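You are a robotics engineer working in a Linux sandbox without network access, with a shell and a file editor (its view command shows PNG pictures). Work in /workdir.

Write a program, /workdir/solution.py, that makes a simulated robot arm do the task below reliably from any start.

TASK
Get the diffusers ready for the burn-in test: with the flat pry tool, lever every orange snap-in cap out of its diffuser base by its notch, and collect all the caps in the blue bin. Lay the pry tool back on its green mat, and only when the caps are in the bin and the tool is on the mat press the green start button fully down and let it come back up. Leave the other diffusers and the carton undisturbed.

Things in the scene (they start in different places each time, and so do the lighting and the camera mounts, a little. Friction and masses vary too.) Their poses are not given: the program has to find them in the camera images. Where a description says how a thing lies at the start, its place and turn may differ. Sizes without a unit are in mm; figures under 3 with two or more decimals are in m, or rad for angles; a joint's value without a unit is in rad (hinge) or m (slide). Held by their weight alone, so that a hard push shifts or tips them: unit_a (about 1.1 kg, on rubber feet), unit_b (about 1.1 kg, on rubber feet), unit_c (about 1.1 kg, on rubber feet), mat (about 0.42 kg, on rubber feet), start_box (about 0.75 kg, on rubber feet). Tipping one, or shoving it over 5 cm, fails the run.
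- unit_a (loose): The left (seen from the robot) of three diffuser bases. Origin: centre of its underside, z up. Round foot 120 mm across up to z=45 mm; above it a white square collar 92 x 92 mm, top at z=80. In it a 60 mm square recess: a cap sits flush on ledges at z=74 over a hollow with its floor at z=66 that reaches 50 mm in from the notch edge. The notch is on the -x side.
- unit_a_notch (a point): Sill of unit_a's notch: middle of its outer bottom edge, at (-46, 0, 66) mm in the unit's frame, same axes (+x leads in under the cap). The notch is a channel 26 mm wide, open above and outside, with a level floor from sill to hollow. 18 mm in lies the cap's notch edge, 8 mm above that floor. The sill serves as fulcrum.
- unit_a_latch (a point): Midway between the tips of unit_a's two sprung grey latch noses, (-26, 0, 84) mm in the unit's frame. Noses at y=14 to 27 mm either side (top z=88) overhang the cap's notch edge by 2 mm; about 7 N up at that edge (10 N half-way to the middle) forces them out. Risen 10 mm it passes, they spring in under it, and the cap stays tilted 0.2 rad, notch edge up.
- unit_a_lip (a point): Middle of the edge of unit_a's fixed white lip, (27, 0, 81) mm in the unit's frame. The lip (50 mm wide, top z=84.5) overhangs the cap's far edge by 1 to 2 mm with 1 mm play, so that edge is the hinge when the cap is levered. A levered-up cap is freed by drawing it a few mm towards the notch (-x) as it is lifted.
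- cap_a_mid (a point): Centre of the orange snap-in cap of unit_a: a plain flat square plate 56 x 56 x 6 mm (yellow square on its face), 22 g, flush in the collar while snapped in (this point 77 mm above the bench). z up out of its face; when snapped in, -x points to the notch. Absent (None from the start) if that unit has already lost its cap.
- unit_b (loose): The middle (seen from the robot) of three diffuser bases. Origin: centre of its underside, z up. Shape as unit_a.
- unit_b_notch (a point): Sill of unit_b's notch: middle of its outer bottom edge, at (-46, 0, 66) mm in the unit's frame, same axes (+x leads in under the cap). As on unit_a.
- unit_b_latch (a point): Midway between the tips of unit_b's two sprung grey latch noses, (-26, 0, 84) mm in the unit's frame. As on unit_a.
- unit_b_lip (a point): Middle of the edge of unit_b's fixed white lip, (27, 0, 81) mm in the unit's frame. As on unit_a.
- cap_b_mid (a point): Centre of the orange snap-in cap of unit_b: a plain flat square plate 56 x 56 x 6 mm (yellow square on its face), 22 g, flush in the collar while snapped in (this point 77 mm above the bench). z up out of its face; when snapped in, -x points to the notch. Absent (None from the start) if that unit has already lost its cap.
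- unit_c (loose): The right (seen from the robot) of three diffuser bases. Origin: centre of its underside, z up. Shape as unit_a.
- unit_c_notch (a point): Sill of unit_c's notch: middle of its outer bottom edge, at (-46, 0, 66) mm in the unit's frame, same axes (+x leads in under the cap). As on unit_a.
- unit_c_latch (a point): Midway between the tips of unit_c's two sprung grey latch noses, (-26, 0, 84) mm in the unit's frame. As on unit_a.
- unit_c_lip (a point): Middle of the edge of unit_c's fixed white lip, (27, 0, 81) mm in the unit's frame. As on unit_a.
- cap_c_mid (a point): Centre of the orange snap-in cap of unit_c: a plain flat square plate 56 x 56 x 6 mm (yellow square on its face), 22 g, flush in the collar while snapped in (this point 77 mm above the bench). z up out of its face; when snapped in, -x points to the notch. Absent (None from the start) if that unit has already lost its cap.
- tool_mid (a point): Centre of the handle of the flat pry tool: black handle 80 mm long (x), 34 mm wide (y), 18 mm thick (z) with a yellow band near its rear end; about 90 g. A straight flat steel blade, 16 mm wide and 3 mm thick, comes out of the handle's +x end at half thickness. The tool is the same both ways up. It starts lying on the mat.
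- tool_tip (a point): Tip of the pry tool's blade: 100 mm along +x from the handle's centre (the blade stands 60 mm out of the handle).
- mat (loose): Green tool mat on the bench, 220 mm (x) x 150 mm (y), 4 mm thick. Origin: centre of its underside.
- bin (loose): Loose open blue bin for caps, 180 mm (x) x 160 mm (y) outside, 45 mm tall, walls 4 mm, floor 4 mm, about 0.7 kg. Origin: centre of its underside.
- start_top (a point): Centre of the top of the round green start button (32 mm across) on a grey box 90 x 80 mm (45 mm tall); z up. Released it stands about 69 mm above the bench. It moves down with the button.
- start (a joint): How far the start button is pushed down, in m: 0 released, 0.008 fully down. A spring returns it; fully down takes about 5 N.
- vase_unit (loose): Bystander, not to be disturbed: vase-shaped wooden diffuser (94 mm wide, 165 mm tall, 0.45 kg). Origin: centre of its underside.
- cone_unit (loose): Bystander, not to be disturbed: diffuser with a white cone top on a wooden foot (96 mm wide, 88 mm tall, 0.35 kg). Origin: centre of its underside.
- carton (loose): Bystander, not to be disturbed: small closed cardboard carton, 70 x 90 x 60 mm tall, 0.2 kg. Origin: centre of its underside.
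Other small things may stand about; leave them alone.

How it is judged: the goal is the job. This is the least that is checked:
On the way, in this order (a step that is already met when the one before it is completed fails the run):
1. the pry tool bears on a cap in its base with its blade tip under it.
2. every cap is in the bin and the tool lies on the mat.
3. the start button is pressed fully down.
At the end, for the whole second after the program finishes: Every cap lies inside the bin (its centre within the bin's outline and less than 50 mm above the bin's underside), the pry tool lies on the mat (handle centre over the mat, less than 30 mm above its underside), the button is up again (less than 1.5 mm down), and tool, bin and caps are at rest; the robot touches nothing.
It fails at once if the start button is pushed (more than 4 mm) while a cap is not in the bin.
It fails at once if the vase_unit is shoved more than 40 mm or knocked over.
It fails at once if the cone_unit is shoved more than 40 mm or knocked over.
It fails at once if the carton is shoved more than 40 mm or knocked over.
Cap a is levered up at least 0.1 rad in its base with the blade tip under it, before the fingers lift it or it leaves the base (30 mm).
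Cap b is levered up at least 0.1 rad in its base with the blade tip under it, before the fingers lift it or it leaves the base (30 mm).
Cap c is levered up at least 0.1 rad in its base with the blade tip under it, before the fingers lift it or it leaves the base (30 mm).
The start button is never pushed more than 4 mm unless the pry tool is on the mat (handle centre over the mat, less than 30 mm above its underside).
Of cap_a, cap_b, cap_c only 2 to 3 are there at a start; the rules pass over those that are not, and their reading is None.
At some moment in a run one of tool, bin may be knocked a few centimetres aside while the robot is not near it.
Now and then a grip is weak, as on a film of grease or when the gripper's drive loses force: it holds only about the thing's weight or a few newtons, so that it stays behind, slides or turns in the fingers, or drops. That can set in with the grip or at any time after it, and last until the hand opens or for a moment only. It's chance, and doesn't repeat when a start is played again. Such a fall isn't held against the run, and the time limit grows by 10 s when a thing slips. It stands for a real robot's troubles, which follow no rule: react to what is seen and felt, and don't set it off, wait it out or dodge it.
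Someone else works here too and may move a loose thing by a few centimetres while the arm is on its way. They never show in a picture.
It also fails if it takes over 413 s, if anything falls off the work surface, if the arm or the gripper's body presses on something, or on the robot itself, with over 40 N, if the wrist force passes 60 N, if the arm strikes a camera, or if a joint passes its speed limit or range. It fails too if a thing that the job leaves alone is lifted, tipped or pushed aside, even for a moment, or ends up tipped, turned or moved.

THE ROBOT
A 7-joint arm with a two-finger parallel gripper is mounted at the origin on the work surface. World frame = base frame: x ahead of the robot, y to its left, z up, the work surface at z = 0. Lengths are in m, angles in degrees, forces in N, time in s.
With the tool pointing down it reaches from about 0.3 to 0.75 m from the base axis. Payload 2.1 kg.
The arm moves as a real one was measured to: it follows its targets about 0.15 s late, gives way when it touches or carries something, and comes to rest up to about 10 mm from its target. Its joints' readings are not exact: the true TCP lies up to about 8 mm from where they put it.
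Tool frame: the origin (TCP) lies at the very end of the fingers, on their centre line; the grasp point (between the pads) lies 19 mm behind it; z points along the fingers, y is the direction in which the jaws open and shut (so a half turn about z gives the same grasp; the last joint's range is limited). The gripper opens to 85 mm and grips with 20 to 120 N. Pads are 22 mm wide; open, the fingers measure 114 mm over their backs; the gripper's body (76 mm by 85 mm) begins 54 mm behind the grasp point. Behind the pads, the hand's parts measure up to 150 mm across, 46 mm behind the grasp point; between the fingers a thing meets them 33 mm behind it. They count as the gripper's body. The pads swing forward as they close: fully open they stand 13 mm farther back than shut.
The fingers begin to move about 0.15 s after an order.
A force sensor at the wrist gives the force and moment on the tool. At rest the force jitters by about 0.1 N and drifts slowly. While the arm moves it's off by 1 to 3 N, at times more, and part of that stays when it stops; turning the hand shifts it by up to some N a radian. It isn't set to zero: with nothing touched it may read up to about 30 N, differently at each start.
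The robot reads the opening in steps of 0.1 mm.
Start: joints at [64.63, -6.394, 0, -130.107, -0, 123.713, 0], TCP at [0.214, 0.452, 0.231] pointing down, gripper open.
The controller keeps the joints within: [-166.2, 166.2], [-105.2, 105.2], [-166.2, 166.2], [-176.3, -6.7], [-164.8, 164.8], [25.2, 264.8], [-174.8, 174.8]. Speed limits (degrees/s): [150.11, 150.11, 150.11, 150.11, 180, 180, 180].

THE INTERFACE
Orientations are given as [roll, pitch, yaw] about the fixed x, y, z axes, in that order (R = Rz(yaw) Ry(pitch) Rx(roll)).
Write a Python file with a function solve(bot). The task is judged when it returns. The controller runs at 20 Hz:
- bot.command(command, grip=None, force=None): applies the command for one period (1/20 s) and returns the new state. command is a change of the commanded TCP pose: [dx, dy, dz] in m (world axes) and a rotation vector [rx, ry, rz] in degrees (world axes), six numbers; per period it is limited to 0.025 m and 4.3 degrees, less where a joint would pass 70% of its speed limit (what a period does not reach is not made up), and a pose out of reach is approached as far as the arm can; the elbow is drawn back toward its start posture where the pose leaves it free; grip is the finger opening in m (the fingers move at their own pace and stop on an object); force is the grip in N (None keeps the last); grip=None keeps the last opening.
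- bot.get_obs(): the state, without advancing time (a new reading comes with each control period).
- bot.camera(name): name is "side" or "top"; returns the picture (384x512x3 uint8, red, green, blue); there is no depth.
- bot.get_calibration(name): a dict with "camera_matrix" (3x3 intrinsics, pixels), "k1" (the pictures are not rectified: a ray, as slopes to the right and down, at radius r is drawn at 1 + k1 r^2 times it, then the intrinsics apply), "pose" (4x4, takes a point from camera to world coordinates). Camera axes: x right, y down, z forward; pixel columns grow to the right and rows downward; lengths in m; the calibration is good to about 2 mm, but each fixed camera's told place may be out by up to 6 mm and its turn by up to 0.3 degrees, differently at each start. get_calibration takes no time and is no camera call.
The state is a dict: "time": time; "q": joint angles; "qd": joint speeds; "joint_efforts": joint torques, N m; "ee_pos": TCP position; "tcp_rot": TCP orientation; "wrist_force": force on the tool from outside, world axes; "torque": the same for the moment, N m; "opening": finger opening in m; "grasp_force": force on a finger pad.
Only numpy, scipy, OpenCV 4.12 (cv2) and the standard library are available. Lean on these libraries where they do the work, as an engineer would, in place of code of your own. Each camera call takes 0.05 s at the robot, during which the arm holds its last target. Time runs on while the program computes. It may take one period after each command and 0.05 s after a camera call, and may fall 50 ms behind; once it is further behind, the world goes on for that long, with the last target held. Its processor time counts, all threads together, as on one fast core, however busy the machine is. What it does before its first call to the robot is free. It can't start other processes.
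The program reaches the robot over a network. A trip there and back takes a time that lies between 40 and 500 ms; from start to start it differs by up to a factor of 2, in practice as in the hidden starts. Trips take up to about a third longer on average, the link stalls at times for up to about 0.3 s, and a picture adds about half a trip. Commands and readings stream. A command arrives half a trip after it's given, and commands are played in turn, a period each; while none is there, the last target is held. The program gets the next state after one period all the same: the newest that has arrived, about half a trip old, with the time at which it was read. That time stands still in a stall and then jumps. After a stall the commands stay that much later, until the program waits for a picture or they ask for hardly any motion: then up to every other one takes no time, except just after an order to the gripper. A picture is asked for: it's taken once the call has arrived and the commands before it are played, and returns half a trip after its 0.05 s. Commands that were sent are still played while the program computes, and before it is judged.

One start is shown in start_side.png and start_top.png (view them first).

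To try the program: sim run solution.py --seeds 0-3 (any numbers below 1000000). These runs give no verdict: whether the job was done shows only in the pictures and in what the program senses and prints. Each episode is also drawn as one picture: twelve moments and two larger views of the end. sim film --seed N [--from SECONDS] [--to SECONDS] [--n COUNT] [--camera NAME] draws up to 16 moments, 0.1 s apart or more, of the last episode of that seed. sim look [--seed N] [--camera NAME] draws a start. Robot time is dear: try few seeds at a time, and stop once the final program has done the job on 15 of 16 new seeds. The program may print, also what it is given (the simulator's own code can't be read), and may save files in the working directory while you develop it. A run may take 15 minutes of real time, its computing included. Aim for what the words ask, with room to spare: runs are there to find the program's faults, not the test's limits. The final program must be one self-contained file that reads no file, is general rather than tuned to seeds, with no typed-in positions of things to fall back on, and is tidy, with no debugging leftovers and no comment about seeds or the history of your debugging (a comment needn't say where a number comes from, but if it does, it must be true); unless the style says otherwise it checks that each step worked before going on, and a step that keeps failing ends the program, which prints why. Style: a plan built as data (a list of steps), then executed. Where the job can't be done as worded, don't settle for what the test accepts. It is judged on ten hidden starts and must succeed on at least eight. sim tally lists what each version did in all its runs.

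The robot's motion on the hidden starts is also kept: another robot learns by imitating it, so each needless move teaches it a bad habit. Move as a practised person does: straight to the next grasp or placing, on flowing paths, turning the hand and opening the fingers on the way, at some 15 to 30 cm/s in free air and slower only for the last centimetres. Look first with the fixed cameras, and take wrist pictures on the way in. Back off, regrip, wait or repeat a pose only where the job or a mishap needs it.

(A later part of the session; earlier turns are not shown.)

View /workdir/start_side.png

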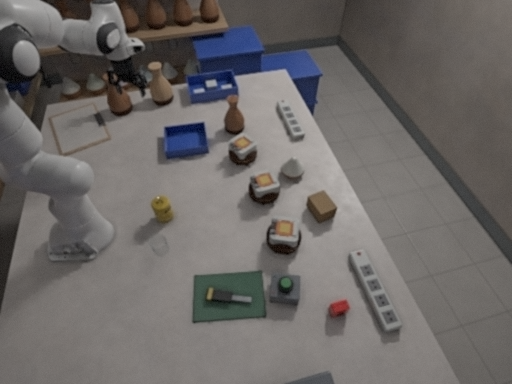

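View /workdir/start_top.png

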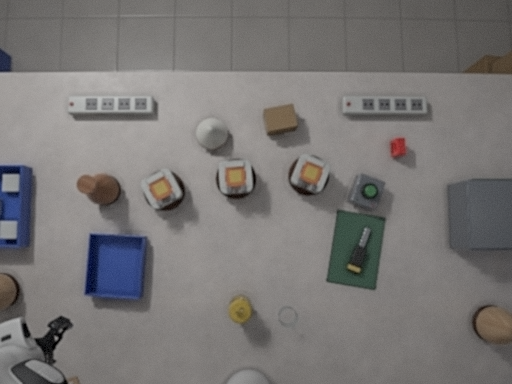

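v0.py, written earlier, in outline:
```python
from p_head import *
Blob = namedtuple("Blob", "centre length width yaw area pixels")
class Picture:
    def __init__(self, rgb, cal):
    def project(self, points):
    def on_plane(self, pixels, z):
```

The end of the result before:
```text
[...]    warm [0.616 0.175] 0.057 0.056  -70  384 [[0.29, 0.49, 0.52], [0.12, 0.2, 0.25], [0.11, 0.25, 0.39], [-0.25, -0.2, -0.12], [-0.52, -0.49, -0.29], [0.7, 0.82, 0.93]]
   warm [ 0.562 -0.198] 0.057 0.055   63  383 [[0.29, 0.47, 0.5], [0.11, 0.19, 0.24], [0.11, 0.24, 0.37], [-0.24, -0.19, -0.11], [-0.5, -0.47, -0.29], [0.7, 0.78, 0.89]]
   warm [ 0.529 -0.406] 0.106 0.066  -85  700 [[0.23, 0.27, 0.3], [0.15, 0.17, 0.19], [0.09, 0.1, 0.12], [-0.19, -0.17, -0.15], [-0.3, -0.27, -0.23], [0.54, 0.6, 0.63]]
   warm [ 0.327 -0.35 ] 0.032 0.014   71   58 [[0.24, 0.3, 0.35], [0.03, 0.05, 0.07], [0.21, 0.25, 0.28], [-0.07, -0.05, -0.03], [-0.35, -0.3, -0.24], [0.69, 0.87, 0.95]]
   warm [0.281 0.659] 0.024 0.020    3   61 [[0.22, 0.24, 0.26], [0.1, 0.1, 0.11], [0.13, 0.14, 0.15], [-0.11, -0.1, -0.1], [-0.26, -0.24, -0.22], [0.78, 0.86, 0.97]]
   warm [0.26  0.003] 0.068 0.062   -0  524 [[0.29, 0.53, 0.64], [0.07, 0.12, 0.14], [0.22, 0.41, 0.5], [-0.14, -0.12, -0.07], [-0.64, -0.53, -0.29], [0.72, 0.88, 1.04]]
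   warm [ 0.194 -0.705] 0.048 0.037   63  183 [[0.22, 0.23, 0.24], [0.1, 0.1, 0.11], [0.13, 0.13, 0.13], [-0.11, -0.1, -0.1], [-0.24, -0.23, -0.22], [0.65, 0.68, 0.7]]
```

```bash
cd /workdir; mkdir -p logs; cat > e_base.py <<'E'
import pickle, time, os
DT=0.05
FLIP=Pose(R=np.diag([1.,-1,-1]))
class Arm:
    def __init__(self,bot):
        self.bot=bot; self.s=bot.get_obs(); self.cmd=self.pose; self.log=[]; self.pics=[]; self.marks=[]
    @property
    def pose(self):
        return Pose(self.s['ee_pos'],Rotation.from_euler('xyz',self.s['tcp_rot'],degrees=True).as_matrix())
    def step(self,target=None,grip=None,force=None):
        target=target or self.cmd
        d=np.r_[target.p-self.cmd.p,Rotation.from_matrix(target.R@self.cmd.R.T).as_rotvec(degrees=True)]
        self.s=self.bot.command(d,grip=grip,force=force); self.cmd=target
        self.log.append((self.s,target.p,target.R))
    def path(self,way,grip=None,force=None,until=None,blend=9):
        R0=self.cmd.R; t=[0]; X=[np.r_[self.cmd.p,0,0,0]]
        for pose,v in way:
            x=np.r_[pose.p,Rotation.from_matrix(pose.R@R0.T).as_rotvec()]
            t.append(t[-1]+max(np.linalg.norm((x-X[-1])[:3])/v,np.linalg.norm((x-X[-1])[3:])/min(1.0,v*10),1e-3));X.append(x)
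        ts=np.arange(-blend+1,t[-1]/DT+blend)*DT
        w=np.hanning(blend+2)[1:-1];w/=w.sum()
        Y=np.array([np.convolve(np.interp(ts,t,c),w,'valid') for c in np.array(X).T]).T
        for y in Y[1:]:
            self.step(Pose(y[:3],Rotation.from_rotvec(y[3:]).as_matrix()@R0),grip,force); grip=force=None
            if until and until(): return True
    def wait(self,T,**k):
        for i in range(int(T/DT)): self.step(**k); k={}
    def look(self,c,tag=''):
        im=self.bot.camera(c); self.s=self.bot.get_obs()
        self.pics.append((tag,c,im,self.s,len(self.log))); return Picture(im,self.bot.get_calibration(c))
    def mark(self,m): self.marks.append((len(self.log),m))
    def save(self,name):
        pickle.dump(dict(log=self.log,pics=self.pics,marks=self.marks,cal={c:self.bot.get_calibration(c) for c in('top','side')}),open(f'logs/{name}_{len(os.listdir("logs"))}.pkl','wb'))
def scene(p):
    caps=[]
    for b in p.blobs(p.warm>.22,.08):
        u,v=b.pixels.T
        if .045<b.width and b.length<.065 and np.percentile(p.red[v,u],90)>.18 and np.percentile(p.yellow[v,u],90)>.22:
            rad=np.arctan2(b.centre[1],b.centre[0]); caps.append(Pose.of(b.centre*[1,1,0],rad+wrap(b.yaw-rad,np.pi/2)))
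    band=[b for b in p.blobs(p.yellow>.14,.022) if b.length<.045 and b.width<.025 and abs(b.centre[1])>.2 and b.centre[0]<.45][0]
    c=p.on_plane(band.pixels,.022).mean(0)
    a=np.radians(np.arange(-40,40,.5))
    def sc(y):
        T=Pose.of(c*[1,1,0],y); f=lambda pts:cv2.remap(p.grey,*p.project(T(pts)).astype(np.float32).T[:,None],cv2.INTER_LINEAR).mean()
        return f([(x,y,.015) for x in np.linspace(.08,.125,10) for y in(-.005,0,.005)])-f([(x,y,.022) for x in np.linspace(.02,.06,10) for y in(-.013,0,.013)])
    y=a[np.argmax([sc(y) for y in a])]
    return sorted(caps,key=lambda c:c.p[1]),Pose.of(c*[1,1,0]+heading(y)*.031+UP*.013,y)
E
cat > e1.py <<'E'
def solve(bot):
    A=Arm(bot)
    try:
        caps,tool=scene(A.look('top','start'));A.look('side','start')
        print([(c.p,np.degrees(c.yaw)) for c in caps],tool.p,np.degrees(tool.yaw))
        g=tool@FLIP
        A.path([(g.shifted(UP*.19),.28),(g.shifted(UP*.04),.2)],grip=.06);A.mark('above');A.wait(1)
        A.look('top','above');A.look('side','above')
        f0=A.s['wrist_force'][2]
        A.path([(g.shifted(-UP*.04),.025)],until=lambda:A.s['wrist_force'][2]-f0>5);A.mark('touch');A.wait(.8)
        z=A.pose.p[2];print('touch z',z,A.cmd.p[2],A.s['wrist_force'][2]-f0)
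        A.path([(Pose([*g.p[:2],z+.007],g.R),.05)]);A.wait(.5);A.mark('close')
        A.wait(1.2,grip=0,force=100);print(A.s['opening'],A.pose.p,A.cmd.p)
        hold=Pose(A.pose.p*[1,1,0]+UP*(z+.009+.0035),tool.R).inv()@Pose(A.pose.p,g.R)
        A.look('top','grasp');A.look('side','grasp')
        A.path([(A.cmd.shifted(UP*.1),.2)]);A.wait(.6);A.mark('lifted')
        A.look('top','lifted');A.look('side','lifted')
        for c in caps:
            T=c@Pose([-.037-.1,0,.097])@hold
            A.path([(T.shifted(UP*.03),.25),(T,.1)]);A.wait(1);A.mark('hover')
            A.look('top','hover');A.look('side','hover')
        f0=A.s['wrist_force'][2]
        A.path([(T.shifted(-UP*.06),.02)],until=lambda:A.s['wrist_force'][2]-f0>3);A.mark('touch');A.wait(.8)
        print('blade z',(A.pose@hold.inv())([.1,0,-.0015]),A.s['wrist_force'][2]-f0)
        A.look('top','in');A.look('side','in')
    finally: A.save('e1')
E
(cat p_head.py; tail -n +2 v0.py; cat e_base.py e1.py) > exp.py; sim run exp.py --seeds 0
```

```text
seed 0: ran (31.23 s)
  peaks (forces smoothed over 0.04 s; joint_speed as a share of its limit): {'wrist_N': 19.29, 'joint_speed': 0.4}
  printed:
    [(array([ 0.59424628, -0.17482033,  0.        ]), np.float64(-1.5307006835937498)), (array([0.60392657, 0.01895852, 0.        ]), np.float64(-0.4071121215820231)), (array([0.59372382, 0.27147433, 0.        ]), np.float64(26.595298767089854))] [ 0.40144463 -0.31042207  0.013     ] 24.000000000000004
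    touch z 0.0037490590392660686 -0.008249999999999995 18.27456264472309
    0.031787 [ 0.40295789 -0.30893258  0.00885089] [ 0.40144463 -0.31042207  0.01074906]
    blade z [0.55724068 0.25105394 0.03585742] -0.05845854734988443
seed 0 drawn, picture: /workdir/pics/film_3_0.png
1 run
```

```bash
cd /workdir; cat > plot.py <<'E'
import numpy as np,cv2,pickle,sys,glob
from scipy.spatial.transform import Rotation
def load(f): return pickle.load(open(f,'rb'))
def chart(series,marks,W=1800,H=230,x0=0):
    ims=[]
    for name,Y in series:
        Y=np.asarray(Y,float);Y=Y.reshape(len(Y),-1)
        im=np.full((H,W,3),255,np.uint8);lo,hi=Y.min(),Y.max()+1e-9
        X=50+np.arange(len(Y))*(W-60)/len(Y);fy=lambda y:H-10-(y-lo)/(hi-lo)*(H-25)
        st=10**np.floor(np.log10((hi-lo)/3));st*=1 if (hi-lo)/st<9 else 2 if (hi-lo)/st<18 else 5
        for g in np.arange(np.ceil(lo/st)*st,hi,st):
            cv2.line(im,(50,int(fy(g))),(W,int(fy(g))),(220,)*3);cv2.putText(im,'%g'%round(g,4),(0,int(fy(g))+4),0,.4,(0,0,0))
        for i in range(0,len(Y),20): cv2.line(im,(int(X[i]),0),(int(X[i]),H),(235,)*3)
        for i,m in marks:
            i-=x0
            if 0<=i<len(Y): cv2.line(im,(int(X[i]),0),(int(X[i]),H),(150,)*3);cv2.putText(im,str(m),(int(X[i]),25+(i%3)*10),0,.4,(0,0,0))
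        for k in range(Y.shape[1]):
            cv2.polylines(im,[np.c_[X,fy(Y[:,k])].astype(np.int32)],False,[(0,0,255),(0,160,0),(255,0,0),(0,0,0),(200,0,200),(0,150,200),(150,150,0)][k],1,cv2.LINE_AA)
        cv2.putText(im,name,(60,12),0,.5,(0,0,0));ims.append(im)
    cv2.imwrite('v.png',np.vstack(ims))
def arrays(d):
    L=d['log'];g=lambda k:np.array([l[0][k] for l in L])
    return g,np.array([l[1] for l in L]),np.array([l[2] for l in L])
if __name__=='__main__':
    d=load(sys.argv[1]);g,P,R=arrays(d)
    a,b=(int(sys.argv[2]),int(sys.argv[3])) if len(sys.argv)>2 else (0,len(P))
    lag=7;idx=np.maximum(np.arange(len(P))-lag,0)
    Rm=Rotation.from_euler('xyz',g('tcp_rot'),degrees=True)
    S=[('pos',g('ee_pos')*1000),('err mm',np.clip((g('ee_pos')-P[idx])*1000,-25,25)),('rot err',np.clip((Rm*Rotation.from_matrix(R[idx]).inv()).as_rotvec(degrees=True),-6,6)),('F',g('wrist_force')-g('wrist_force')[a]),('M',g('torque')-g('torque')[a]),('open,gf',np.c_[g('opening')*1000,g('grasp_force')])]
    chart([(n,y[a:b]) for n,y in S],d['marks'],x0=a); print(d['marks'])
E
python3 plot.py logs/e1_0.pkl; python3 -c "
from plot import *
from v0 import *
d=load('logs/e1_0.pkl')
rows=[[],[]]
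for tag,c,im,s,i in d['pics'][2:]:
    p=Picture(im,d['cal'][c]);u,v=p.project(s['ee_pos']+[.05,0,0]).astype(int)
    rows[c=='side'].append(cv2.resize(im[v-55:v+55,u-55:u+55],None,fx=4,fy=4,interpolation=cv2.INTER_CUBIC))
for r in rows: r.append(r[0]*0)
cv2.imwrite('v2.png',np.vstack([np.hstack(r[k:k+4]) for k in(0,4) for r in rows])[...,::-1])
"
```

View /workdir/v.png

View /workdir/v2.png

```text
[(80, 'above'), (153, 'touch'), (195, 'close'), (247, 'lifted'), (294, 'hover'), (344, 'hover'), (394, 'hover'), (462, 'touch')]
```

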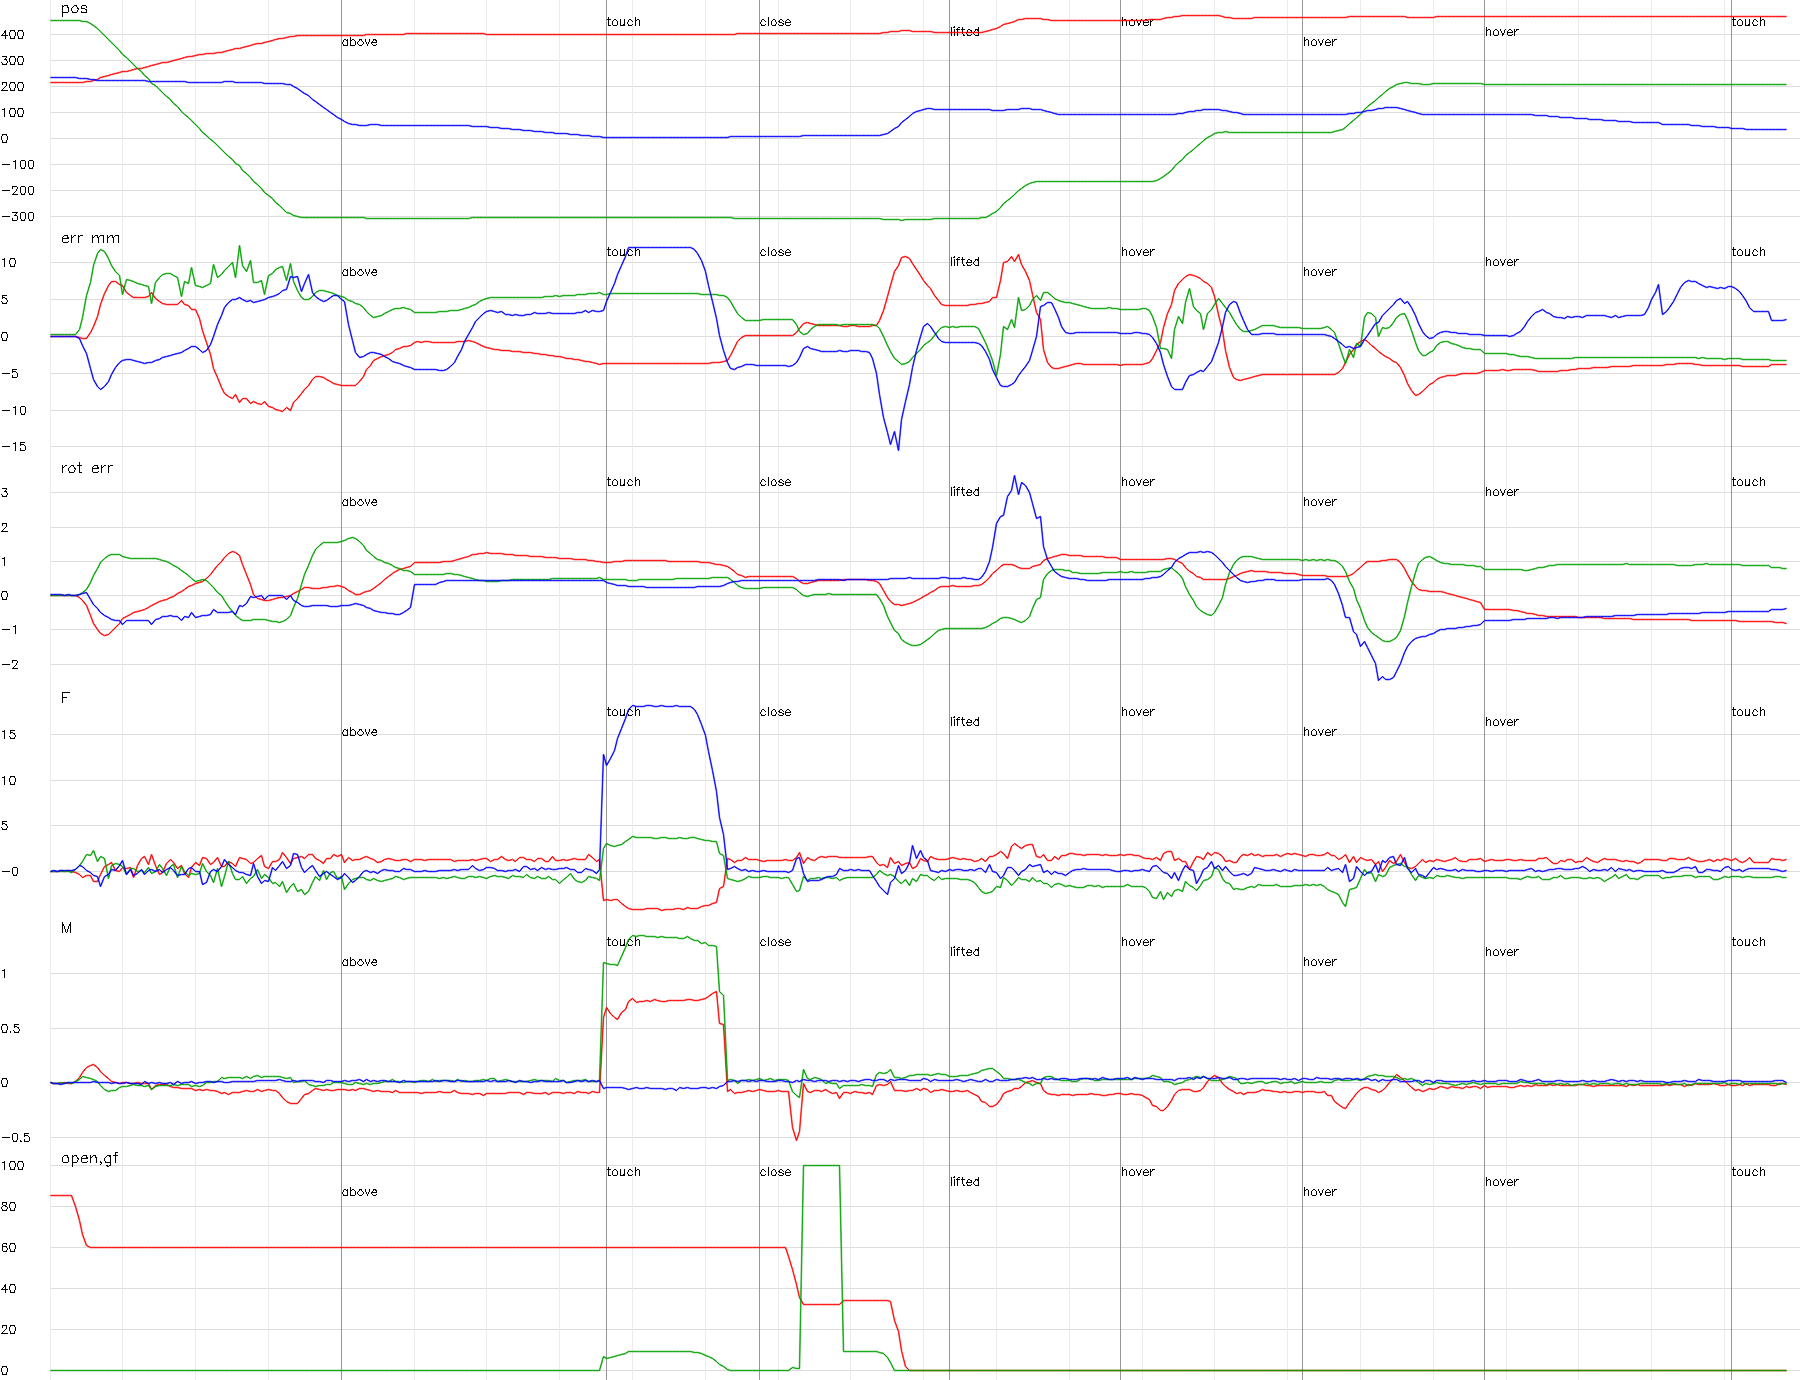

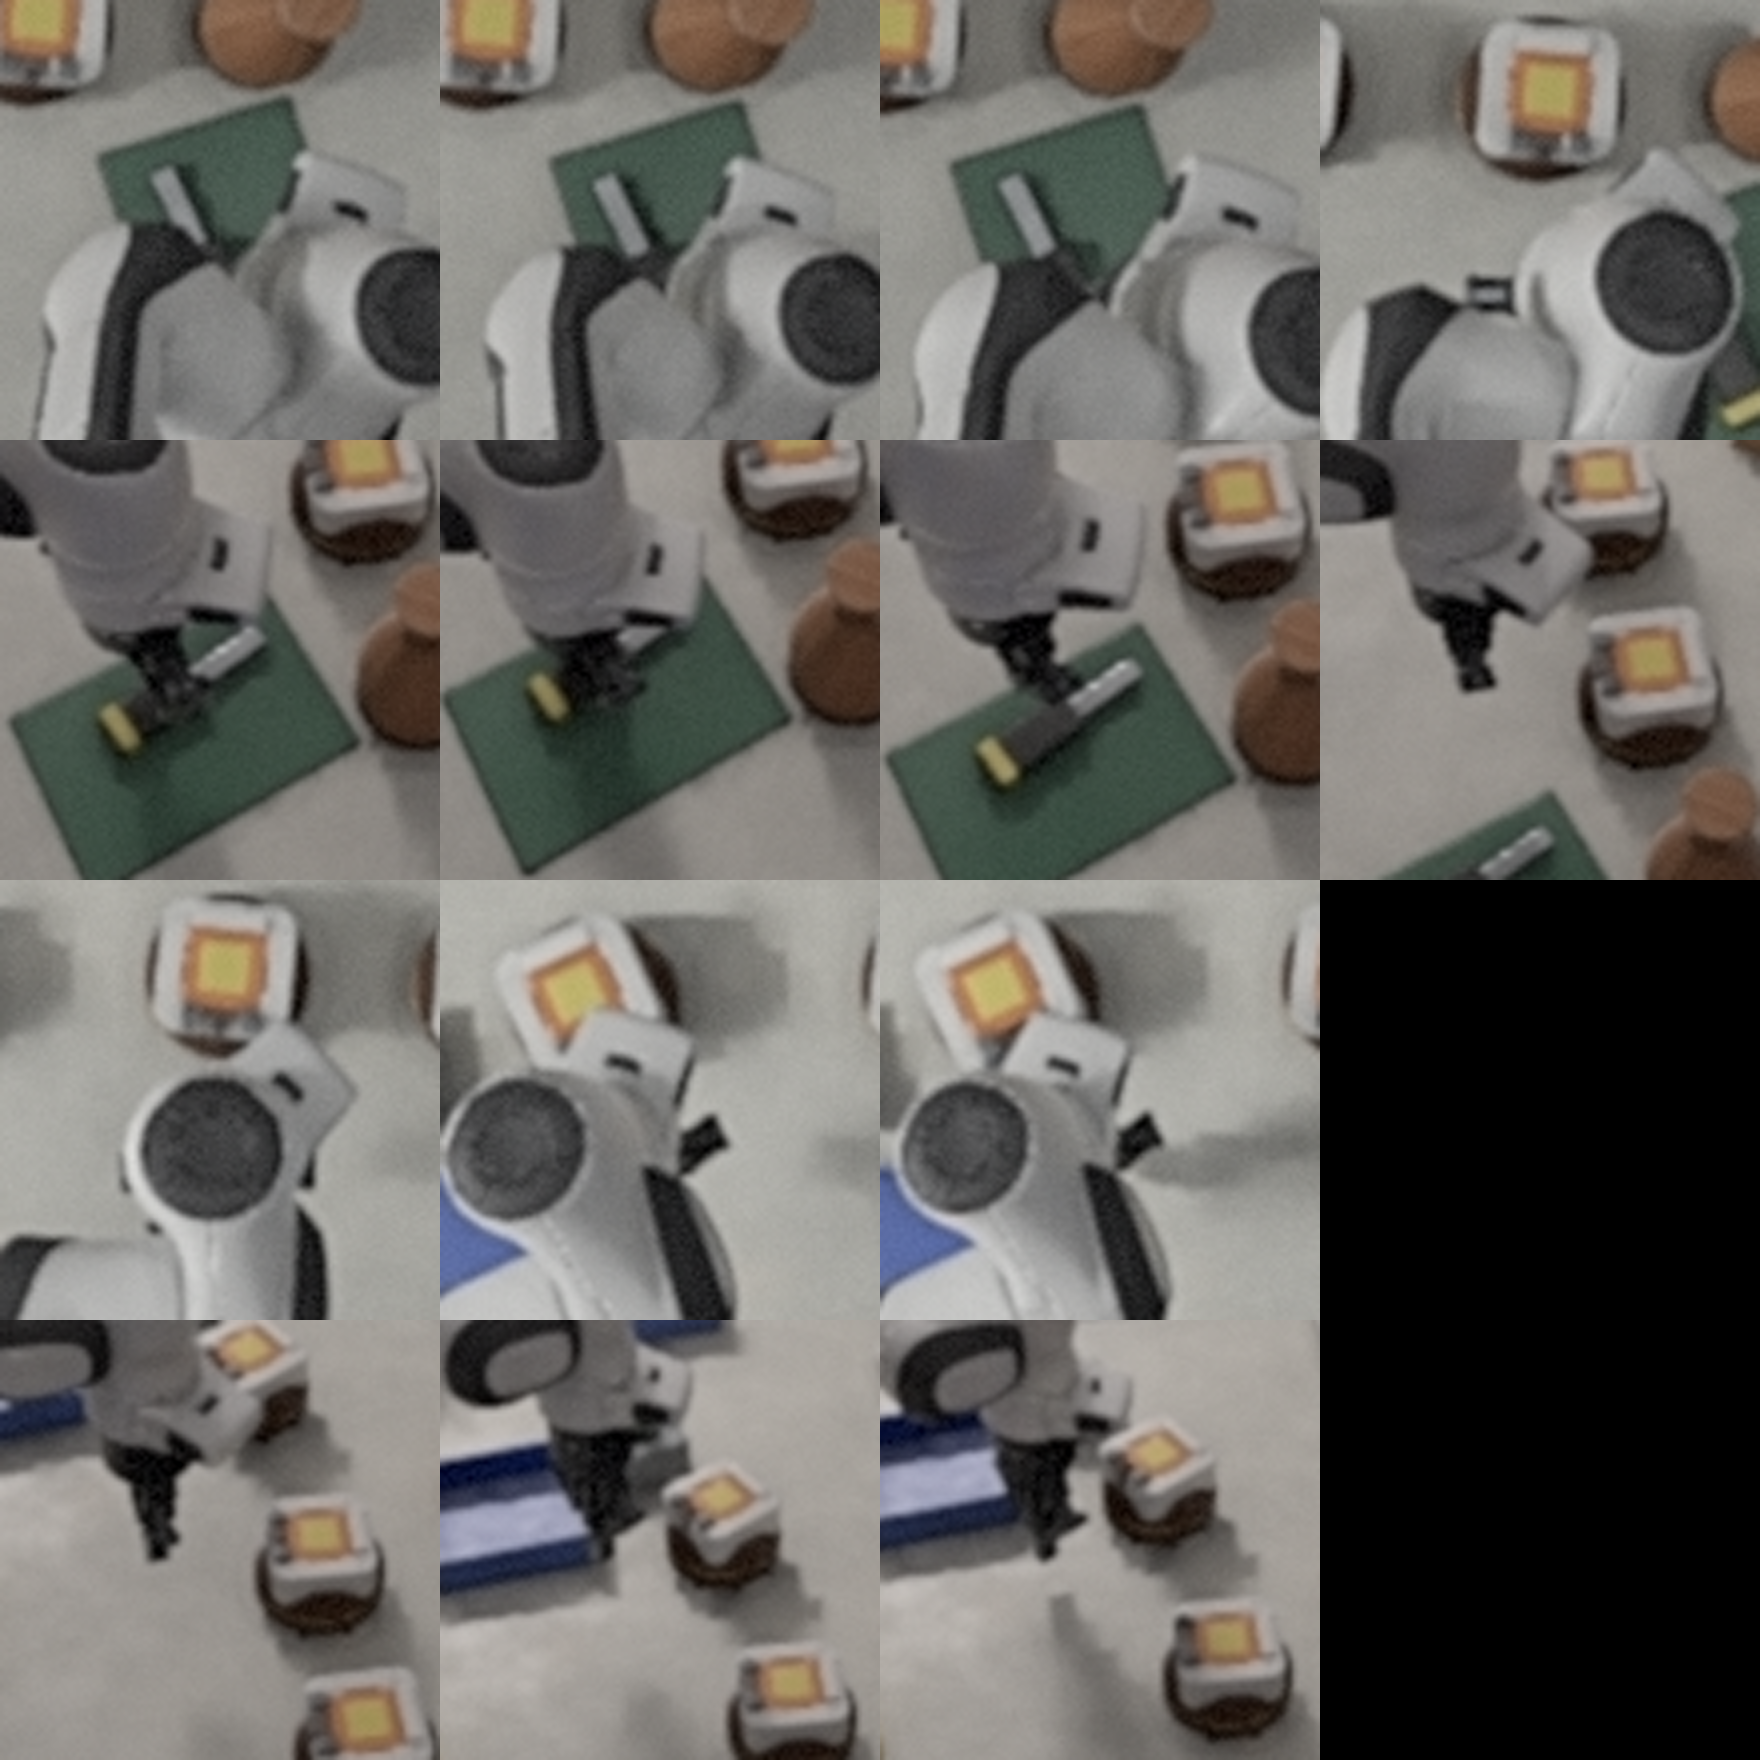

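```bash
cd /workdir; cat > kin.py <<'E'
import numpy as np
DH=[(0,.333,0),(0,0,-90),(0,.316,90),(.0825,0,90),(-.0825,.384,-90),(0,0,90),(.088,0,90)]
def fk(q,L=.107+.155):
    T=np.eye(4);O=[];Z=[]
    for (a,d,al),t in zip(DH,q):
        ca,sa=np.cos(np.radians(al)),np.sin(np.radians(al));c,s=np.cos(t),np.sin(t)
        T=T@np.array([[c,-s,0,a],[s*ca,c*ca,-sa,-sa*d],[s*sa,c*sa,ca,ca*d],[0,0,0,1]]);O.append(T[:3,3]);Z.append(T[:3,2])
    p=T[:3,3]+T[:3,2]*L;O=np.array(O);Z=np.array(Z)
    return p,T[:3,:3],np.vstack([np.cross(Z,p-O).T,Z.T])
E
cat > t3.py <<'E'
from plot import *
from kin import *
np.set_printoptions(precision=4,suppress=True,linewidth=200)
d=load('logs/e1_0.pkl');g,P,R=arrays(d)
q=np.radians(g('q'))
for i in (0,100,400): p,Rr,J=fk(q[i]);print(p-g('ee_pos')[i],Rotation.from_matrix(Rr).as_euler('xyz',degrees=True)-g('tcp_rot')[i])
L=.262+(fk(q[0])[0]-g('ee_pos')[0])[2];print(L)
print(np.diff(g('time'))[:110].round(2))
qt=q[0].copy();Q=[]
for p,r in zip(P,R):
    for _ in range(3):
        p0,R0,J=fk(qt,L);e=np.r_[p-p0,Rotation.from_matrix(r@R0.T).as_rotvec()]
        Jp=np.linalg.pinv(J);qt=qt+Jp@e
    qt=qt+(np.eye(7)-Jp@J)@(q[0]-qt)*float(sys.argv[1])
    Q.append(qt)
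Q=np.degrees(Q);lag=7;idx=np.maximum(np.arange(len(P))-lag,0)
E=g('q')-Q[idx]
chart([('q',g('q')-g('q')[0]),('qd',np.clip(g('qd'),-5,5)),('e 1 3 5',np.clip(E[:,[0,2,4]],-3,3)),('e 2 4 6 7',np.clip(E[:,[1,3,5,6]],-3,3)),('tau 1 3 5 7',g('joint_efforts')[:,[0,2,4,6]])],d['marks'],H=300)
E
python3 t3.py 0.1
```

View /workdir/v.png

```text
[0.     0.     0.0184] [-0. -0.  0.]
[ 0.0002 -0.0003  0.0184] [-0.  0.  0.]
[0.0002 0.0001 0.0184] [-0. -0.  0.]
0.2803999991399535
[0.05 0.06 0.05 0.04 0.06 0.05 0.05 0.05 0.05 0.04 0.06 0.05 0.05 0.05 0.05 0.05 0.05 0.05 0.05 0.06 0.04 0.05 0.05 0.05 0.05 0.05 0.05 0.06 0.04 0.05 0.05 0.05 0.05 0.05 0.05 0.06 0.04 0.05 0.04
 0.06 0.05 0.05 0.05 0.05 0.04 0.06 0.05 0.05 0.05 0.05 0.06 0.03 0.06 0.05 0.04 0.06 0.05 0.05 0.06 0.04 0.05 0.05 0.05 0.05 0.06 0.03 0.06 0.05 0.06 0.04 0.04 0.06 0.05 0.05 0.05 0.05 0.05 0.05
 0.05 0.05 0.04 0.06 0.05 0.05 0.05 0.05 0.05 0.04 0.06 0.05 0.05 0.05 0.04 0.06 0.05 0.04 0.06 0.05 0.05 0.77 0.05 0.05 0.05 0.04 0.06 0.04 0.07 0.04 0.05 0.05]
```

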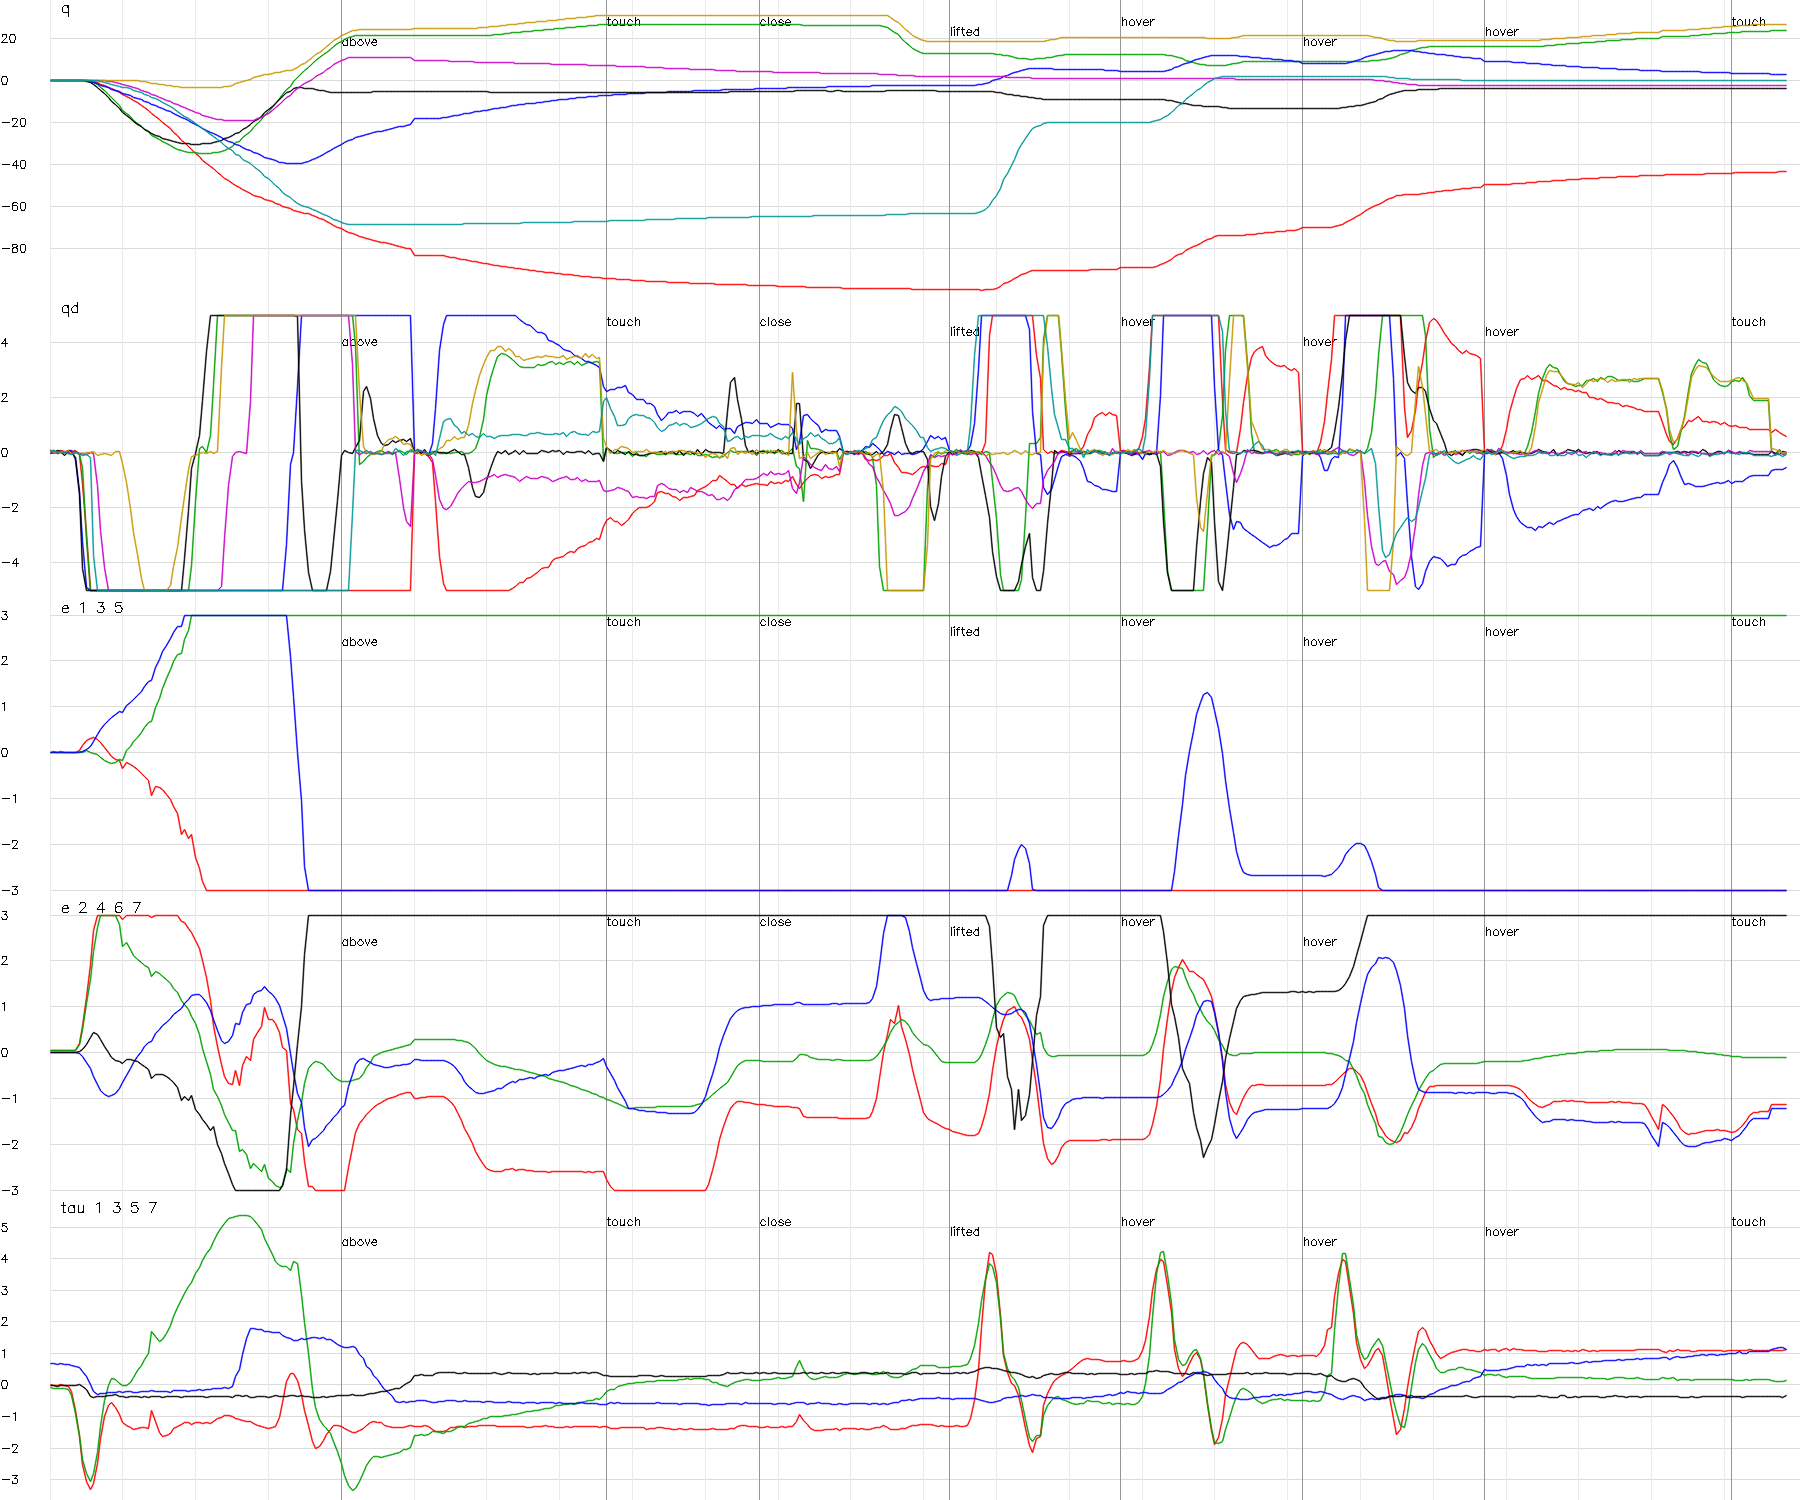

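```bash
cd /workdir; cat > t4.py <<'E'
from plot import *
from kin import *
np.set_printoptions(precision=4,suppress=True,linewidth=200)
d=load('logs/e1_0.pkl');g,P,R=arrays(d)
q=np.radians(g('q'));L=.2804
def targets(k,W,its=1):
    qt=q[0].copy();Q=[]
    for p,r in zip(P,R):
        for it in range(3):
            p0,R0,J=fk(qt,L);e=np.r_[p-p0,Rotation.from_matrix(r@R0.T).as_rotvec()]
            Jp=np.linalg.pinv(J);qt=qt+Jp@e
            if it==0: qt=qt+(np.eye(7)-Jp@J)@((q[0]-qt)*W)*k
        Q.append(qt)
    return np.degrees(Q)
lag=7;idx=np.maximum(np.arange(len(P))-lag,0)
best=None
for W in ([0,0,1,0,0,0,0],[0,1,1,1,1,1,0],[0,0,1,0,1,0,0],[0,1,1,1,0,0,0],[0,1,1,1,1,1,1]):
  for k in (.02,.03,.04,.05,.06,.08):
    E=g('q')-targets(k,np.array(W))[idx];s=E[:,2].std();print(W,k,round(s,2))
    if best is None or s<best[0]:best=s,E
E=best[1]
chart([('qd',np.clip(g('qd'),-5,5)),('e 1 3 5',np.clip(E[:,[0,2,4]],-3,3)),('e 2 4 6 7',np.clip(E[:,[1,3,5,6]],-3,3)),('tau 1 3 5 7',g('joint_efforts')[:,[0,2,4,6]])],d['marks'],H=300)
E
python3 t4.py
```

View /workdir/v.png

```text
[0, 0, 1, 0, 0, 0, 0] 0.02 6.62
[0, 0, 1, 0, 0, 0, 0] 0.03 2.91
[0, 0, 1, 0, 0, 0, 0] 0.04 0.68
[0, 0, 1, 0, 0, 0, 0] 0.05 2.31
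[0, 0, 1, 0, 0, 0, 0] 0.06 3.89
[0, 0, 1, 0, 0, 0, 0] 0.08 6.09
[0, 1, 1, 1, 1, 1, 0] 0.02 3.97
[0, 1, 1, 1, 1, 1, 0] 0.03 0.6
[0, 1, 1, 1, 1, 1, 0] 0.04 2.49
[0, 1, 1, 1, 1, 1, 0] 0.05 4.35
[0, 1, 1, 1, 1, 1, 0] 0.06 5.73
[0, 1, 1, 1, 1, 1, 0] 0.08 7.61
[0, 0, 1, 0, 1, 0, 0] 0.02 4.51
[0, 0, 1, 0, 1, 0, 0] 0.03 0.97
[0, 0, 1, 0, 1, 0, 0] 0.04 1.98
[0, 0, 1, 0, 1, 0, 0] 0.05 3.87
[0, 0, 1, 0, 1, 0, 0] 0.06 5.29
[0, 0, 1, 0, 1, 0, 0] 0.08 7.25
[0, 1, 1, 1, 0, 0, 0] 0.02 5.57
[0, 1, 1, 1, 0, 0, 0] 0.03 1.88
[0, 1, 1, 1, 0, 0, 0] 0.04 1.13
[0, 1, 1, 1, 0, 0, 0] 0.05 3.08
[0, 1, 1, 1, 0, 0, 0] 0.06 4.59
[0, 1, 1, 1, 0, 0, 0] 0.08 6.67
[0, 1, 1, 1, 1, 1, 1] 0.02 6.82
[0, 1, 1, 1, 1, 1, 1] 0.03 7.02
[0, 1, 1, 1, 1, 1, 1] 0.04 8.17
[0, 1, 1, 1, 1, 1, 1] 0.05 9.31
[0, 1, 1, 1, 1, 1, 1] 0.06 10.26
[0, 1, 1, 1, 1, 1, 1] 0.08 11.64
```

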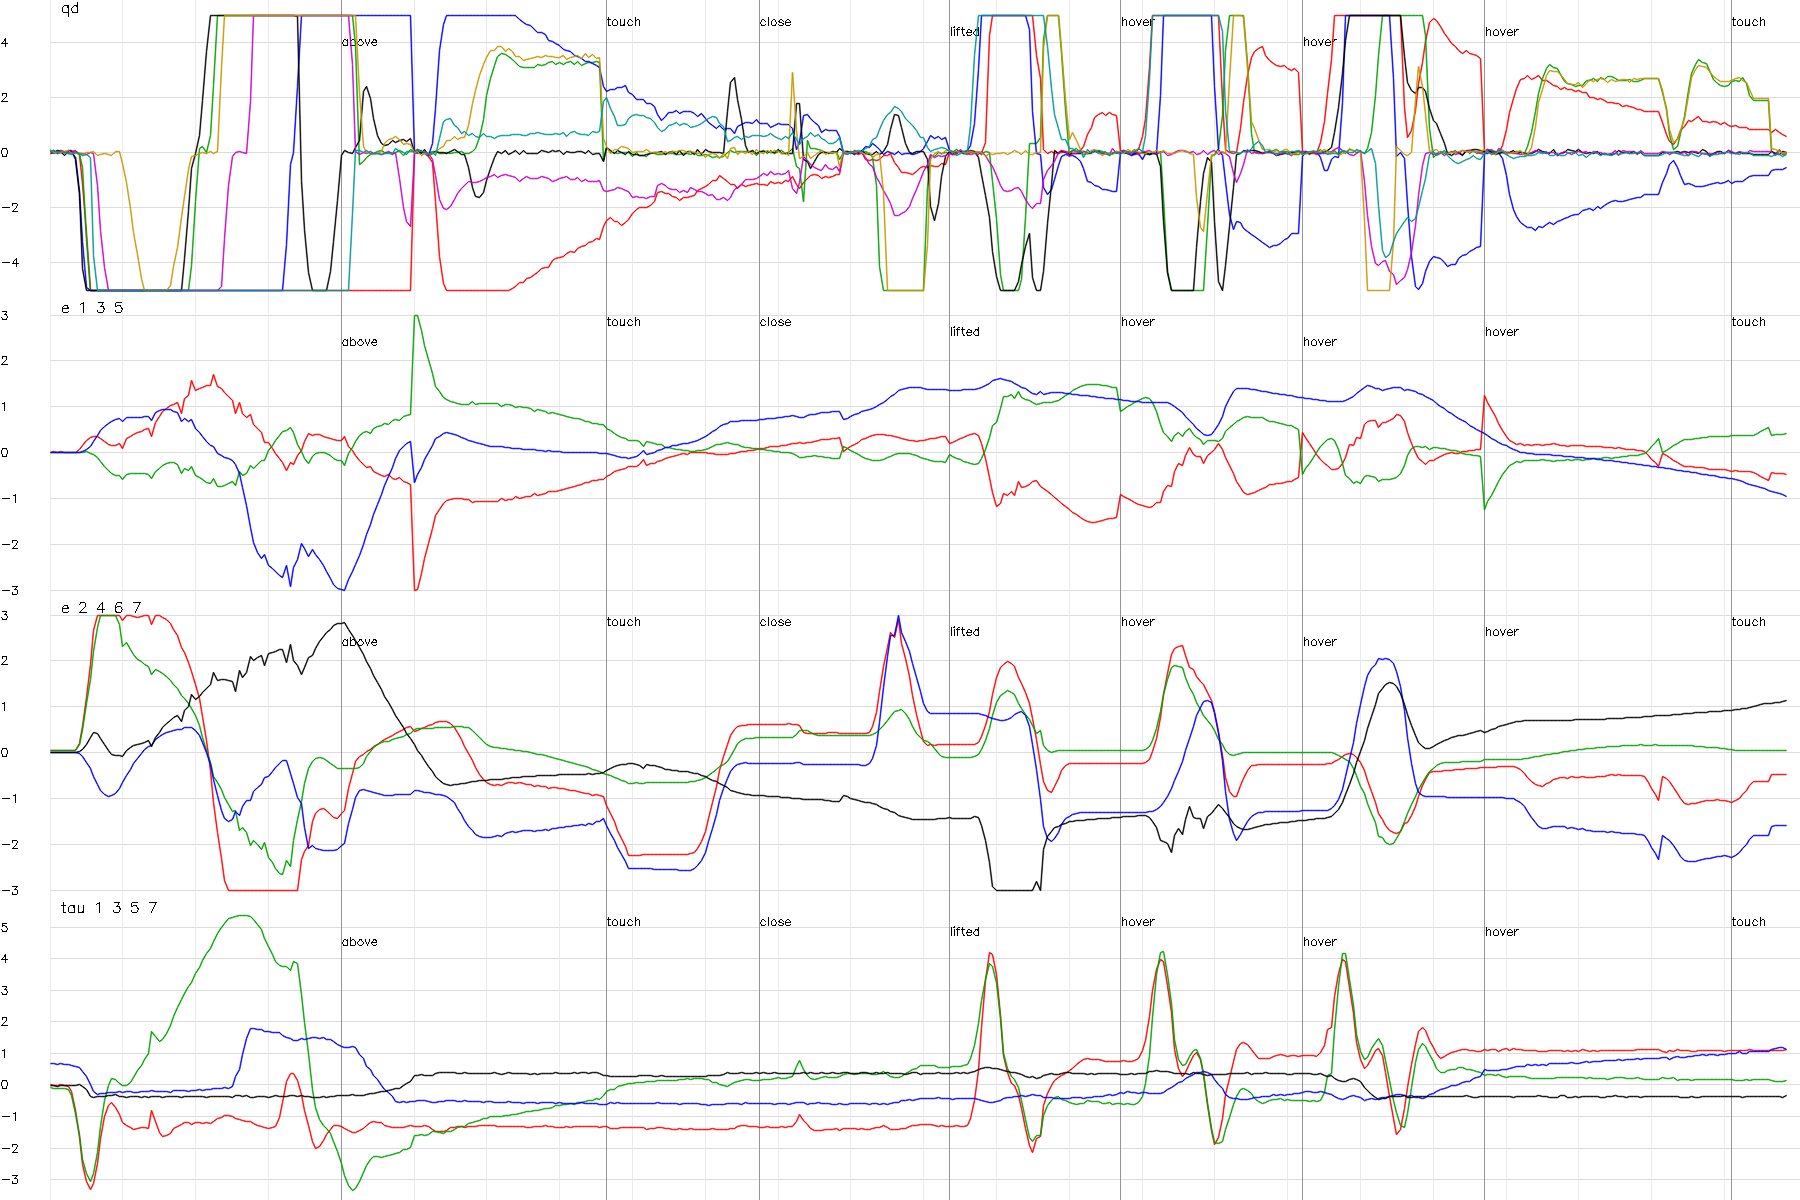

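```bash
cd /workdir; cat > t5.py <<'E'
from plot import *
from kin import *
from scipy.optimize import least_squares
np.set_printoptions(precision=3,suppress=True,linewidth=200)
d=load('logs/e1_0.pkl');g,P,R=arrays(d)
q=np.radians(g('q'));L=.2804
qt=q[0].copy();Q=[];Js=[]
for p,r in zip(P,R):
    for it in range(3):
        p0,R0,J=fk(qt,L);e=np.r_[p-p0,Rotation.from_matrix(r@R0.T).as_rotvec()]
        Jp=np.linalg.pinv(J);qt=qt+Jp@e
        if it==0: qt=qt+(np.eye(7)-Jp@J)@((q[0]-qt)*[0,1,1,1,1,1,0])*.03
    Q.append(qt);Js.append(J)
Q=np.array(Q);Js=np.array(Js);N=len(Q)
ok=np.ones(N,bool);ok[148:215]=0;ok[440:]=0
Rm=Rotation.from_euler('xyz',g('tcp_rot'),degrees=True)
def res(x,full=False):
    c,tau,b,lag=np.radians(x[:7]),x[7:14],np.radians(x[14:21]),x[21]
    t=np.arange(N)-lag;Qd=np.array([np.interp(t,np.arange(N),Q[:,j]) for j in range(7)]).T
    Pd=np.array([np.interp(t,np.arange(N),P[:,j]) for j in range(3)]).T
    r0=Rotation.from_matrix(R[0]);rv=(Rotation.from_matrix(R)*r0.inv()).as_rotvec();Rd=Rotation.from_rotvec(np.array([np.interp(t,np.arange(N),rv[:,j]) for j in range(3)]).T)*r0
    y=Q[0].copy();Y=[]
    for k in range(N):
        e=Qd[k]+b-y;y=y+(e-np.clip(e,-c,c))*(1-np.exp(-.05/tau));Y.append(y)
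    Jd=Js[np.clip(np.round(t-1).astype(int),0,N-1)]
    pred=np.einsum('nij,nj->ni',Jd,np.array(Y)-Qd)
    meas=np.c_[g('ee_pos')-Pd,(Rm*Rd.inv()).as_rotvec()]
    r=(pred-meas)*[1000,1000,1000,200,200,200]
    return r if full else np.r_[r[ok].ravel(),x[14:21]*10]
s=least_squares(res,np.r_[.15,.3,.15,.15,1,.85,.45,[.12]*7,[0]*7,5],loss='soft_l1',diff_step=None)
print(s.x[:7],s.x[7:14],s.x[14:]);r=res(s.x,True);print(r[ok].std(0),np.median(abs(r[ok]),0))
E
python3 t5.py
```

```text
[ 0.088  0.247 -0.006 -0.073  1.369  0.841  1.045] [0.002 0.087 0.044 0.068 0.    0.123 0.046] [ 0.072  0.073  0.    -0.    -0.161 -0.299 -0.344  6.977]
[2.755 1.716 1.916 1.12  1.384 1.369] [0.91  0.914 0.987 0.412 0.489 0.332]
/workdir/t5.py:24: RuntimeWarning: overflow encountered in multiply
  e=Qd[k]+b-y;y=y+(e-np.clip(e,-c,c))*(1-np.exp(-.05/tau));Y.append(y)
/workdir/t5.py:28: RuntimeWarning: overflow encountered in multiply
  r=(pred-meas)*[1000,1000,1000,200,200,200]
scipy/optimize/_lsq/least_squares.py:235: RuntimeWarning: overflow encountered in square
  z = (f / f_scale) ** 2
```

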